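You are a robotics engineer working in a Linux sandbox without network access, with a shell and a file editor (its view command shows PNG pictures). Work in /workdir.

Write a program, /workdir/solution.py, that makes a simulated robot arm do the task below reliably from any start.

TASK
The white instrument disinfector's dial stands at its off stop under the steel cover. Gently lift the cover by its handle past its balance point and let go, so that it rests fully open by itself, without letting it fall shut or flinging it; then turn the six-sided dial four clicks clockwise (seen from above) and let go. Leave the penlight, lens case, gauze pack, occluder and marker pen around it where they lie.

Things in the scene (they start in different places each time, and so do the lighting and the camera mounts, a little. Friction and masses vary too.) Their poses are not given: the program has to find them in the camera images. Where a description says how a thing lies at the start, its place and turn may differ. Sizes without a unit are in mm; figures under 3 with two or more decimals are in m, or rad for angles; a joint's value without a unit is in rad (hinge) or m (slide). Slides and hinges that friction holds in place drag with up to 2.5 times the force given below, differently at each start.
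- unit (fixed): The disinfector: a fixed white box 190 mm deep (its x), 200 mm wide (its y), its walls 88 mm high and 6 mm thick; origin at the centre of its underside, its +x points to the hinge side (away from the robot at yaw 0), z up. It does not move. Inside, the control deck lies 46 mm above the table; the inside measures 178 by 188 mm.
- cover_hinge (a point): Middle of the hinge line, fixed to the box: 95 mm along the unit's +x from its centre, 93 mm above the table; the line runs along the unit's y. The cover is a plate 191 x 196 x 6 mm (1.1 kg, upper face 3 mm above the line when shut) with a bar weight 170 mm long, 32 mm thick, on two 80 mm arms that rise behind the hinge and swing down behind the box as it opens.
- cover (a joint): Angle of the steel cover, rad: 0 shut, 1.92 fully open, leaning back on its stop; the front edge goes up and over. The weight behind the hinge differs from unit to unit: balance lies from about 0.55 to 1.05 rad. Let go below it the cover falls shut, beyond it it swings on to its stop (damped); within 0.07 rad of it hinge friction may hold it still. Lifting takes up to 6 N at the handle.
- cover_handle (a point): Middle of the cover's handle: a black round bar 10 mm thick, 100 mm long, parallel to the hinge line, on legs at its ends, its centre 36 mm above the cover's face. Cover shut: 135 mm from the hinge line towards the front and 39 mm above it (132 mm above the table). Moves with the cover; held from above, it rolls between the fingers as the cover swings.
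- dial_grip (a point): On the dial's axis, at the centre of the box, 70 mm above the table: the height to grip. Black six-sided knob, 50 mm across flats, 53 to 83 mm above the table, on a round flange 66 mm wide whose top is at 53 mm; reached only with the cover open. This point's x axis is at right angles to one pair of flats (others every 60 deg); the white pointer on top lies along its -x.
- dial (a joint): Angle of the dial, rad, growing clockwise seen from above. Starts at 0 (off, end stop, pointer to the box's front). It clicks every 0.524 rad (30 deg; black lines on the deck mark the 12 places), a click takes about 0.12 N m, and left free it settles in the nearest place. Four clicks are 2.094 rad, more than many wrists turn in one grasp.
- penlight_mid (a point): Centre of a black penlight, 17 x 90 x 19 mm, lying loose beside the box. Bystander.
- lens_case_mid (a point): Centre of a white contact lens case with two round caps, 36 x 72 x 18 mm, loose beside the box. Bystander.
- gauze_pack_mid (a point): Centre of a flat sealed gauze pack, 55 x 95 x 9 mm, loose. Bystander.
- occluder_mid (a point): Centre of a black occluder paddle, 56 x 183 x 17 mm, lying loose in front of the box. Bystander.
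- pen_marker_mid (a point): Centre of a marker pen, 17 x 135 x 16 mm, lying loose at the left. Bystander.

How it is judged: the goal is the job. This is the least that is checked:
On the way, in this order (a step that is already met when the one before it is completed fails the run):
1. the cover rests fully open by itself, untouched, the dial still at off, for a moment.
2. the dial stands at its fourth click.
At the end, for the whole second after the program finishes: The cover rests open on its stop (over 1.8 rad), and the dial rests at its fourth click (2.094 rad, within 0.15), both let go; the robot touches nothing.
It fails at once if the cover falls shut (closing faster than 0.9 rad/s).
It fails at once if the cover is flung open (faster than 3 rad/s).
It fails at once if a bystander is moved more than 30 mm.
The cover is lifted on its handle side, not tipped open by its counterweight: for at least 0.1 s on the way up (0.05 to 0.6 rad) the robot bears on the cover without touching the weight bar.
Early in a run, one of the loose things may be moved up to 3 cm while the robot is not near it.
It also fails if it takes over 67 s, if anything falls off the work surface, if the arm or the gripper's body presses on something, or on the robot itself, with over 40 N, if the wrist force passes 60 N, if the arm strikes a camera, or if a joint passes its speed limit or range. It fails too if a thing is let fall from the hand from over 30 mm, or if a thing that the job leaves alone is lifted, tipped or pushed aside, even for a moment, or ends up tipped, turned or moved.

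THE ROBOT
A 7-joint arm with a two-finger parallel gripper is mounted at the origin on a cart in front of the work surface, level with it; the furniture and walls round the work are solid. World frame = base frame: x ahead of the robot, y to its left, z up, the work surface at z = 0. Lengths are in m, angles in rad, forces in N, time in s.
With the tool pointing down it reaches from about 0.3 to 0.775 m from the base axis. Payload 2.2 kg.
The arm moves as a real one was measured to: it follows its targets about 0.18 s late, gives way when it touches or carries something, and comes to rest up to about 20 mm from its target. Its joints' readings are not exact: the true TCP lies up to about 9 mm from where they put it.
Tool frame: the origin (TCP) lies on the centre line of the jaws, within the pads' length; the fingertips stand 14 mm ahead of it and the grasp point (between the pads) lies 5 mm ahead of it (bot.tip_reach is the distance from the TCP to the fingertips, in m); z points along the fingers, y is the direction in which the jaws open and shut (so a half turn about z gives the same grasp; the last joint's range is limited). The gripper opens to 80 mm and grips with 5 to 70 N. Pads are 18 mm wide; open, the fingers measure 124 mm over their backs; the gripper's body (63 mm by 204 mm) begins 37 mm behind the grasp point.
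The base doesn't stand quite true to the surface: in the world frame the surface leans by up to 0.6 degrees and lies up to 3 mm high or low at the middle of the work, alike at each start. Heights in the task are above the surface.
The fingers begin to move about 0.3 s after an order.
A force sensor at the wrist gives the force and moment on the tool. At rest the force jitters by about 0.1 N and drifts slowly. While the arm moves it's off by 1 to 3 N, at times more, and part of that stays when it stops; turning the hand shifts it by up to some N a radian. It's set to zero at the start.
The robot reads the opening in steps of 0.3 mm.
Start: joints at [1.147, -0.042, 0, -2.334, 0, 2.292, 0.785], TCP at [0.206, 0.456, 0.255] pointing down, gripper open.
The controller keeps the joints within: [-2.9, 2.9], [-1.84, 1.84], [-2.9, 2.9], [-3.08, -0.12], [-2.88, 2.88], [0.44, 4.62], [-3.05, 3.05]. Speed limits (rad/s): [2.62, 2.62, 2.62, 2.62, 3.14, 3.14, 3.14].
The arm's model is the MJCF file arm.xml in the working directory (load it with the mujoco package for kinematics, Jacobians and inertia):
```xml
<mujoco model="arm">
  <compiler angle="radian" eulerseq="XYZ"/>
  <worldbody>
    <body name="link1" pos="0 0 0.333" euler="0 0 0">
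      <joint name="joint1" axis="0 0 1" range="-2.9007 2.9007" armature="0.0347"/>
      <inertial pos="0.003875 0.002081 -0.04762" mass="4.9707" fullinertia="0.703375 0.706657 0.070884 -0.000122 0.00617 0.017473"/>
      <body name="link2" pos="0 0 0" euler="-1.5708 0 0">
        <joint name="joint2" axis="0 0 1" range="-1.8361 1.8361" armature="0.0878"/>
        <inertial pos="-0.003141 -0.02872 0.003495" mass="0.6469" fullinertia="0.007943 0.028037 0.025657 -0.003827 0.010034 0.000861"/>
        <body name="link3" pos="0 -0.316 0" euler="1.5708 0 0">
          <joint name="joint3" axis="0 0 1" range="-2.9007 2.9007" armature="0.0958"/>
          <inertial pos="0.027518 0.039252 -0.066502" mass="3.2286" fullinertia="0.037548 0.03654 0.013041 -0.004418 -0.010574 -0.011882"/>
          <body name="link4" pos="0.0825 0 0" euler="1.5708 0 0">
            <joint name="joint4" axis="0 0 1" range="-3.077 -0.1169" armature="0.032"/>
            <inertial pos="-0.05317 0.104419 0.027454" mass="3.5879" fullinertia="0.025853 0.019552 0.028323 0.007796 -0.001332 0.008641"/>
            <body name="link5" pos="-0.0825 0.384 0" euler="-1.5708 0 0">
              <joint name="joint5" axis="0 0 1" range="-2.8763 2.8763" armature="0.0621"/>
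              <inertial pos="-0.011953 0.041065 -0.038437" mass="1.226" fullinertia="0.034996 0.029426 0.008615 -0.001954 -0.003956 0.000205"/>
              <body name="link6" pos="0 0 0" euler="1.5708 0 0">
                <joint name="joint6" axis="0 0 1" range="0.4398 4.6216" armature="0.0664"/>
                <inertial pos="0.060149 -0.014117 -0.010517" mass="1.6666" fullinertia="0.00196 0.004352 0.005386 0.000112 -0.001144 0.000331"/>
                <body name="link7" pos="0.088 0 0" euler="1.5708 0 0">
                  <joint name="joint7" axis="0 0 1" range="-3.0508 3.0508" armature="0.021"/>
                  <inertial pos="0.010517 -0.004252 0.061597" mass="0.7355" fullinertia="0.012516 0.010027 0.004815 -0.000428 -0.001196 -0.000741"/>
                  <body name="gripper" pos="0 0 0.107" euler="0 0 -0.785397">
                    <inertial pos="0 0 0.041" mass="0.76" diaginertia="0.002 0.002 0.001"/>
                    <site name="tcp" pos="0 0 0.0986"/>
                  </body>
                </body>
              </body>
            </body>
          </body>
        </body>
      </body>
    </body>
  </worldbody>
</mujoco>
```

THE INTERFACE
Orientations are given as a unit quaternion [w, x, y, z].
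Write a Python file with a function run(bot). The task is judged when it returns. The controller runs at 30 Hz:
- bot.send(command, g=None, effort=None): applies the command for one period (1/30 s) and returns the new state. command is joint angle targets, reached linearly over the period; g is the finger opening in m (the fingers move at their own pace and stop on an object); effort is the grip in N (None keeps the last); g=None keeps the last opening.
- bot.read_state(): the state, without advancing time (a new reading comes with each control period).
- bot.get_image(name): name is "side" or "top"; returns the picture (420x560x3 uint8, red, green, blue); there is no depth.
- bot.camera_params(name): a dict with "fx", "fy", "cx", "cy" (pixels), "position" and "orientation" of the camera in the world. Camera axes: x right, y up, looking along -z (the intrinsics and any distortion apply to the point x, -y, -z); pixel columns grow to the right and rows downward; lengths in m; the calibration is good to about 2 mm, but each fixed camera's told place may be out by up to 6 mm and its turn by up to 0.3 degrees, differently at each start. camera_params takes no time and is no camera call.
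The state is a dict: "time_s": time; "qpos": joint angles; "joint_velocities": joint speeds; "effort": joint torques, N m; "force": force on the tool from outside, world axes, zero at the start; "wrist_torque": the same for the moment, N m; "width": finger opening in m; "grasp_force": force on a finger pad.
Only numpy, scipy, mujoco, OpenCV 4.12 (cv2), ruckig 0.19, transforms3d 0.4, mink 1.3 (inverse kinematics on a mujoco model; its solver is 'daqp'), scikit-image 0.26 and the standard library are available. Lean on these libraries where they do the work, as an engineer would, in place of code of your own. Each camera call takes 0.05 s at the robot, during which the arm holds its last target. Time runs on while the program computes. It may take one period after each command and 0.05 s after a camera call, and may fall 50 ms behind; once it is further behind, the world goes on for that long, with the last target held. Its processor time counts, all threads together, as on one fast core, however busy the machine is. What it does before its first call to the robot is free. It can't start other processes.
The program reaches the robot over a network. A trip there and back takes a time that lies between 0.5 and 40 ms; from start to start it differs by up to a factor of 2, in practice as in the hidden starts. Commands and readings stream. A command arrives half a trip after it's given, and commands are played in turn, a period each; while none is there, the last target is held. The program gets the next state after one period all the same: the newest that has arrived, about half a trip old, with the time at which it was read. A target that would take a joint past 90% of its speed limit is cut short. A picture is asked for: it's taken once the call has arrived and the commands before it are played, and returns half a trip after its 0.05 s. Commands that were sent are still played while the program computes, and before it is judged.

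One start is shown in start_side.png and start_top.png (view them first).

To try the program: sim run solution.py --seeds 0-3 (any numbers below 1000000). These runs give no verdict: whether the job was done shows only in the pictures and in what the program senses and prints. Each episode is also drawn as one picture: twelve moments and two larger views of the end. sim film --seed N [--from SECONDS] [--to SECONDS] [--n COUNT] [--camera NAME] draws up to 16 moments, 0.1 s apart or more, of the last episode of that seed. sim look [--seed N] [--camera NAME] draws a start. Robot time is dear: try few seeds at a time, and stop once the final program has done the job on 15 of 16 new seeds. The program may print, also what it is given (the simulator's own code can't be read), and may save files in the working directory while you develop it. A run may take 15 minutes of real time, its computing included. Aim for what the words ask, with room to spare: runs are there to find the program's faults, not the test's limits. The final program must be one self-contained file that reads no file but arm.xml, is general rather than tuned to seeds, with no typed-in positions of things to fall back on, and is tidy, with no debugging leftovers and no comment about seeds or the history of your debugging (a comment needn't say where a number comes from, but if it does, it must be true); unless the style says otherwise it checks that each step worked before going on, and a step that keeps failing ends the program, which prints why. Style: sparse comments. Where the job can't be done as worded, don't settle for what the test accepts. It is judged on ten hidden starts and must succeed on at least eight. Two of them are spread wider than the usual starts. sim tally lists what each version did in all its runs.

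View /workdir/start_side.png

View /workdir/start_top.png

```bash
cd /workdir; ls -la; cat arm.xml | head -5; sim --help; sim run --help; sim look --help; sim film --help; nproc; python -V
```

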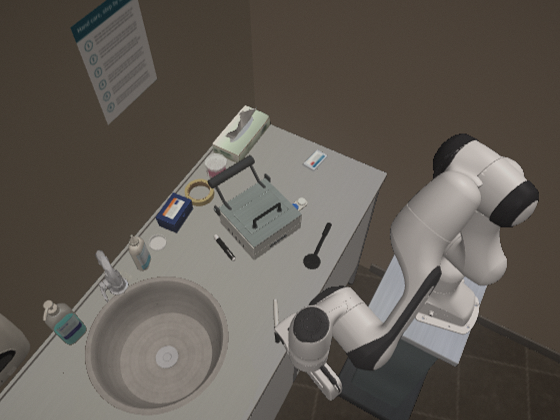

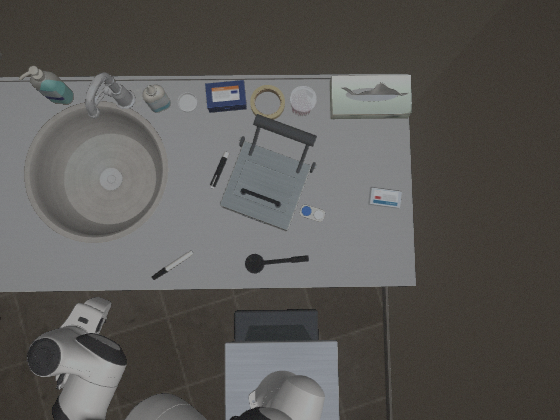

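```text
total 660
drwxr-xr-x  3 agent agent   4096 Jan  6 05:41 .
drwxr-xr-x 23 root  root    4096 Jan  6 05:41 ..
-rw-r--r--  1 agent agent   2541 Jan  1  1970 arm.xml
drwxr-xr-x  2 agent agent   4096 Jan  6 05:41 pics
-rw-r--r--  1 agent agent 311554 Jan  1  1970 start_side.png
-rw-r--r--  1 agent agent 341300 Jan  1  1970 start_top.png
<mujoco model="arm">
  <compiler angle="radian" eulerseq="XYZ"/>
  <worldbody>
    <body name="link1" pos="0 0 0.333" euler="0 0 0">
      <joint name="joint1" axis="0 0 1" range="-2.9007 2.9007" armature="0.0347"/>
usage: sim [-h] {run,look,film,tally} ...

positional arguments:
  {run,look,film,tally}

options:
  -h, --help            show this help message and exit
usage: sim run [-h] [--seeds SEEDS] [--film] program

positional arguments:
  program

options:
  -h, --help     show this help message and exit
  --seeds SEEDS
  --film
usage: sim look [-h] [--seed SEED] [--camera CAMERA]

options:
  -h, --help       show this help message and exit
  --seed SEED
  --camera CAMERA
usage: sim film [-h] [--seed SEED] [--from START] [--to STOP] [--n N]
                [--camera CAMERA]

options:
  -h, --help       show this help message and exit
  --seed SEED
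  --from START
  --to STOP
  --n N
  --camera CAMERA
4
Python 3.13.15
```

```bash
cd /workdir; mkdir -p dev; cat > dev/grab.py <<'E'
import numpy as np, pickle, time, os
def run(bot):
    d={n:(bot.get_image(n),bot.camera_params(n)) for n in ("top","side")}
    print({n:d[n][1] for n in d}); print(bot.read_state(), bot.tip_reach, [a for a in dir(bot) if not a.startswith('_')])
    import hashlib
    k=hashlib.md5(repr(d['top'][1]).encode()).hexdigest()[:6]
    print(k)
    pickle.dump(d,open(f'dev/start_{k}.pkl','wb'))
E
time sim run dev/grab.py --seeds 0-3; ls dev pics; sim look --seed 1; sim tally
```

```text
seed 0: ran (1.41 s)
  peaks (forces smoothed over 0.04 s; joint_speed as a share of its limit): {'wrist_N': 0.03, 'joint_speed': 0.0}
  printed:
    {'top': {'fx': 549.0354130422047, 'fy': 549.0354130422047, 'cx': 273.36316811250987, 'cy': 204.46076311476267, 'position': array([0.40684545, 0.05177958, 1.57311687]), 'orientation': array([ 0.7075108 ,  0.02775156, -0.03025513, -0.70550899])}, 'side': {'fx': 504.1440300191269, 'fy': 504.1440300191269, 'cx': 281.3447114025791, 'cy': 209.00614619592105, 'position': array([0.05682554, 0.79371644, 1.43969099]), 'orientation': array([-0.24489094, -0.07648514,  0.28054125,  0.92491895])}}
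    {'time_s': 0.1083, 'qpos': array([ 1.14689928e+00, -3.66413831e-02,  1.01352778e-04, -2.33421225e+00,
           -3.16555269e-06,  2.29261364e+00,  7.85400306e-01]), 'joint_velocities': array([ 4.09715020e-04, -4.03388859e-04,  2.03342808e-04, -2.71025481e-05,
           -2.32566382e-04, -2.38579216e-04, -2.15160181e-04]), 'effort': array([-6.22896901e-02, -2.75114281e+01, -9.03276993e-02,  2.11889467e+01,
            4.78883291e-01,  2.39935951e+00,  2.51731338e-02]), 'force': array([-0.03373953,  0.05379697, -0.00455874]), 'wrist_torque': array([-0.00470844,  0.00084133,  0.00173614]), 'grasp_force': 0.0, 'width': 0.08064} 0.0136 ['IKError', 'camera_params', 'get_image', 'read_state', 'send', 'tip_reach']
    8ecd3a
seed 1: ran (1.41 s)
  peaks (forces smoothed over 0.04 s; joint_speed as a share of its limit): {'wrist_N': 0.03, 'joint_speed': 0.0}
  printed:
    {'top': {'fx': 549.0354130422047, 'fy': 549.0354130422047, 'cx': 273.36316811250987, 'cy': 204.46076311476267, 'position': array([0.40660806, 0.04107936, 1.56865682]), 'orientation': array([-0.70000914, -0.01878114,  0.02374536,  0.71349186])}, 'side': {'fx': 504.1440300191269, 'fy': 504.1440300191269, 'cx': 281.3447114025791, 'cy': 209.00614619592105, 'position': array([0.07447842, 0.79875788, 1.4628291 ]), 'orientation': array([-0.23648598, -0.07066903,  0.2777086 ,  0.92841704])}}
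    {'time_s': 0.1083, 'qpos': array([ 1.14689823e+00, -3.66433717e-02,  9.92535657e-05, -2.33422036e+00,
            2.51058058e-06,  2.29261097e+00,  7.85401725e-01]), 'joint_velocities': array([-5.33997558e-04,  8.09039363e-06,  1.50068926e-04,  3.30738226e-04,
           -2.74797177e-04, -4.61171112e-04,  4.78995992e-04]), 'effort': array([ -0.05621034, -27.5125733 ,  -0.09204589,  21.19031183,
             0.47940578,   2.4009749 ,   0.0308952 ]), 'force': array([ 0.08425873, -0.05913529,  0.0007027 ]), 'wrist_torque': array([-0.00332833, -0.00440898, -0.00708766]), 'grasp_force': 0.0, 'width': 0.08064} 0.0136 ['IKError', 'camera_params', 'get_image', 'read_state', 'send', 'tip_reach']
    899aa4
seed 2: ran (1.41 s)
  peaks (forces smoothed over 0.04 s; joint_speed as a share of its limit): {'wrist_N': 0.03, 'joint_speed': 0.0}
  printed:
    {'top': {'fx': 549.0354130422047, 'fy': 549.0354130422047, 'cx': 273.36316811250987, 'cy': 204.46076311476267, 'position': array([0.392968  , 0.03361696, 1.59758359]), 'orientation': array([-0.69604352, -0.02882559,  0.02755144,  0.7168915 ])}, 'side': {'fx': 504.1440300191269, 'fy': 504.1440300191269, 'cx': 281.3447114025791, 'cy': 209.00614619592105, 'position': array([0.07954252, 0.79369466, 1.45791161]), 'orientation': array([-0.24827909, -0.08011542,  0.27263919,  0.92607067])}}
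    {'time_s': 0.1083, 'qpos': array([ 1.14689983e+00, -3.66381432e-02,  9.96746446e-05, -2.33421383e+00,
           -1.44952094e-06,  2.29261211e+00,  7.85397865e-01]), 'joint_velocities': array([ 6.12216843e-05, -1.21122088e-05, -2.09477529e-04,  8.93744800e-05,
            2.02640778e-05, -1.90644072e-04,  1.52605778e-04]), 'effort': array([ -0.04924652, -27.51148491,  -0.09434773,  21.18598084,
             0.47219174,   2.40349557,   0.0296704 ]), 'force': array([-0.05500485, -0.12260524, -0.00842803]), 'wrist_torque': array([0.00340873, 0.00110486, 0.00105676]), 'grasp_force': 0.0, 'width': 0.08064} 0.0136 ['IKError', 'camera_params', 'get_image', 'read_state', 'send', 'tip_reach']
    ebc0cc
seed 3: ran (1.41 s)
  peaks (forces smoothed over 0.04 s; joint_speed as a share of its limit): {'wrist_N': 0.03, 'joint_speed': 0.0}
  printed:
    {'top': {'fx': 549.0354130422047, 'fy': 549.0354130422047, 'cx': 273.36316811250987, 'cy': 204.46076311476267, 'position': array([0.40820276, 0.03317985, 1.592455  ]), 'orientation': array([-0.7022729 , -0.02370763,  0.02359794,  0.71112155])}, 'side': {'fx': 504.1440300191269, 'fy': 504.1440300191269, 'cx': 281.3447114025791, 'cy': 209.00614619592105, 'position': array([0.05648518, 0.7912309 , 1.45468362]), 'orientation': array([-0.27876494, -0.07253574,  0.2758127 ,  0.91703655])}}
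    {'time_s': 0.1083, 'qpos': array([ 1.14690273e+00, -3.66445596e-02,  1.03548598e-04, -2.33421524e+00,
           -2.68274719e-06,  2.29261138e+00,  7.85398127e-01]), 'joint_velocities': array([-2.11466476e-05, -7.83396638e-05,  4.73514802e-04, -3.48601284e-04,
           -2.44646220e-05, -5.96168872e-04, -1.77497114e-04]), 'effort': array([ -0.05616938, -27.52261106,  -0.09357197,  21.1913274 ,
             0.47089345,   2.40616087,   0.02997945]), 'force': array([ 0.03824089,  0.01202222, -0.04772874]), 'wrist_torque': array([-0.00920102,  0.00445408, -0.00282461]), 'grasp_force': 0.0, 'width': 0.08064} 0.0136 ['IKError', 'camera_params', 'get_image', 'read_state', 'send', 'tip_reach']
    680b44
4 run
dev:
grab.py
start_680b44.pkl
start_899aa4.pkl
start_8ecd3a.pkl
start_ebc0cc.pkl

pics:
picture: /workdir/pics/look_1.png
version 1, dev/grab.py: 4 runs, on seeds 0-3; peak wrist force 0 N, highest fall 0 mm, largest shift of a thing to be left alone 0 mm
The program as it stands hasn't run.

real	0m7.699s
user	0m0.046s
sys	0m0.011s
```

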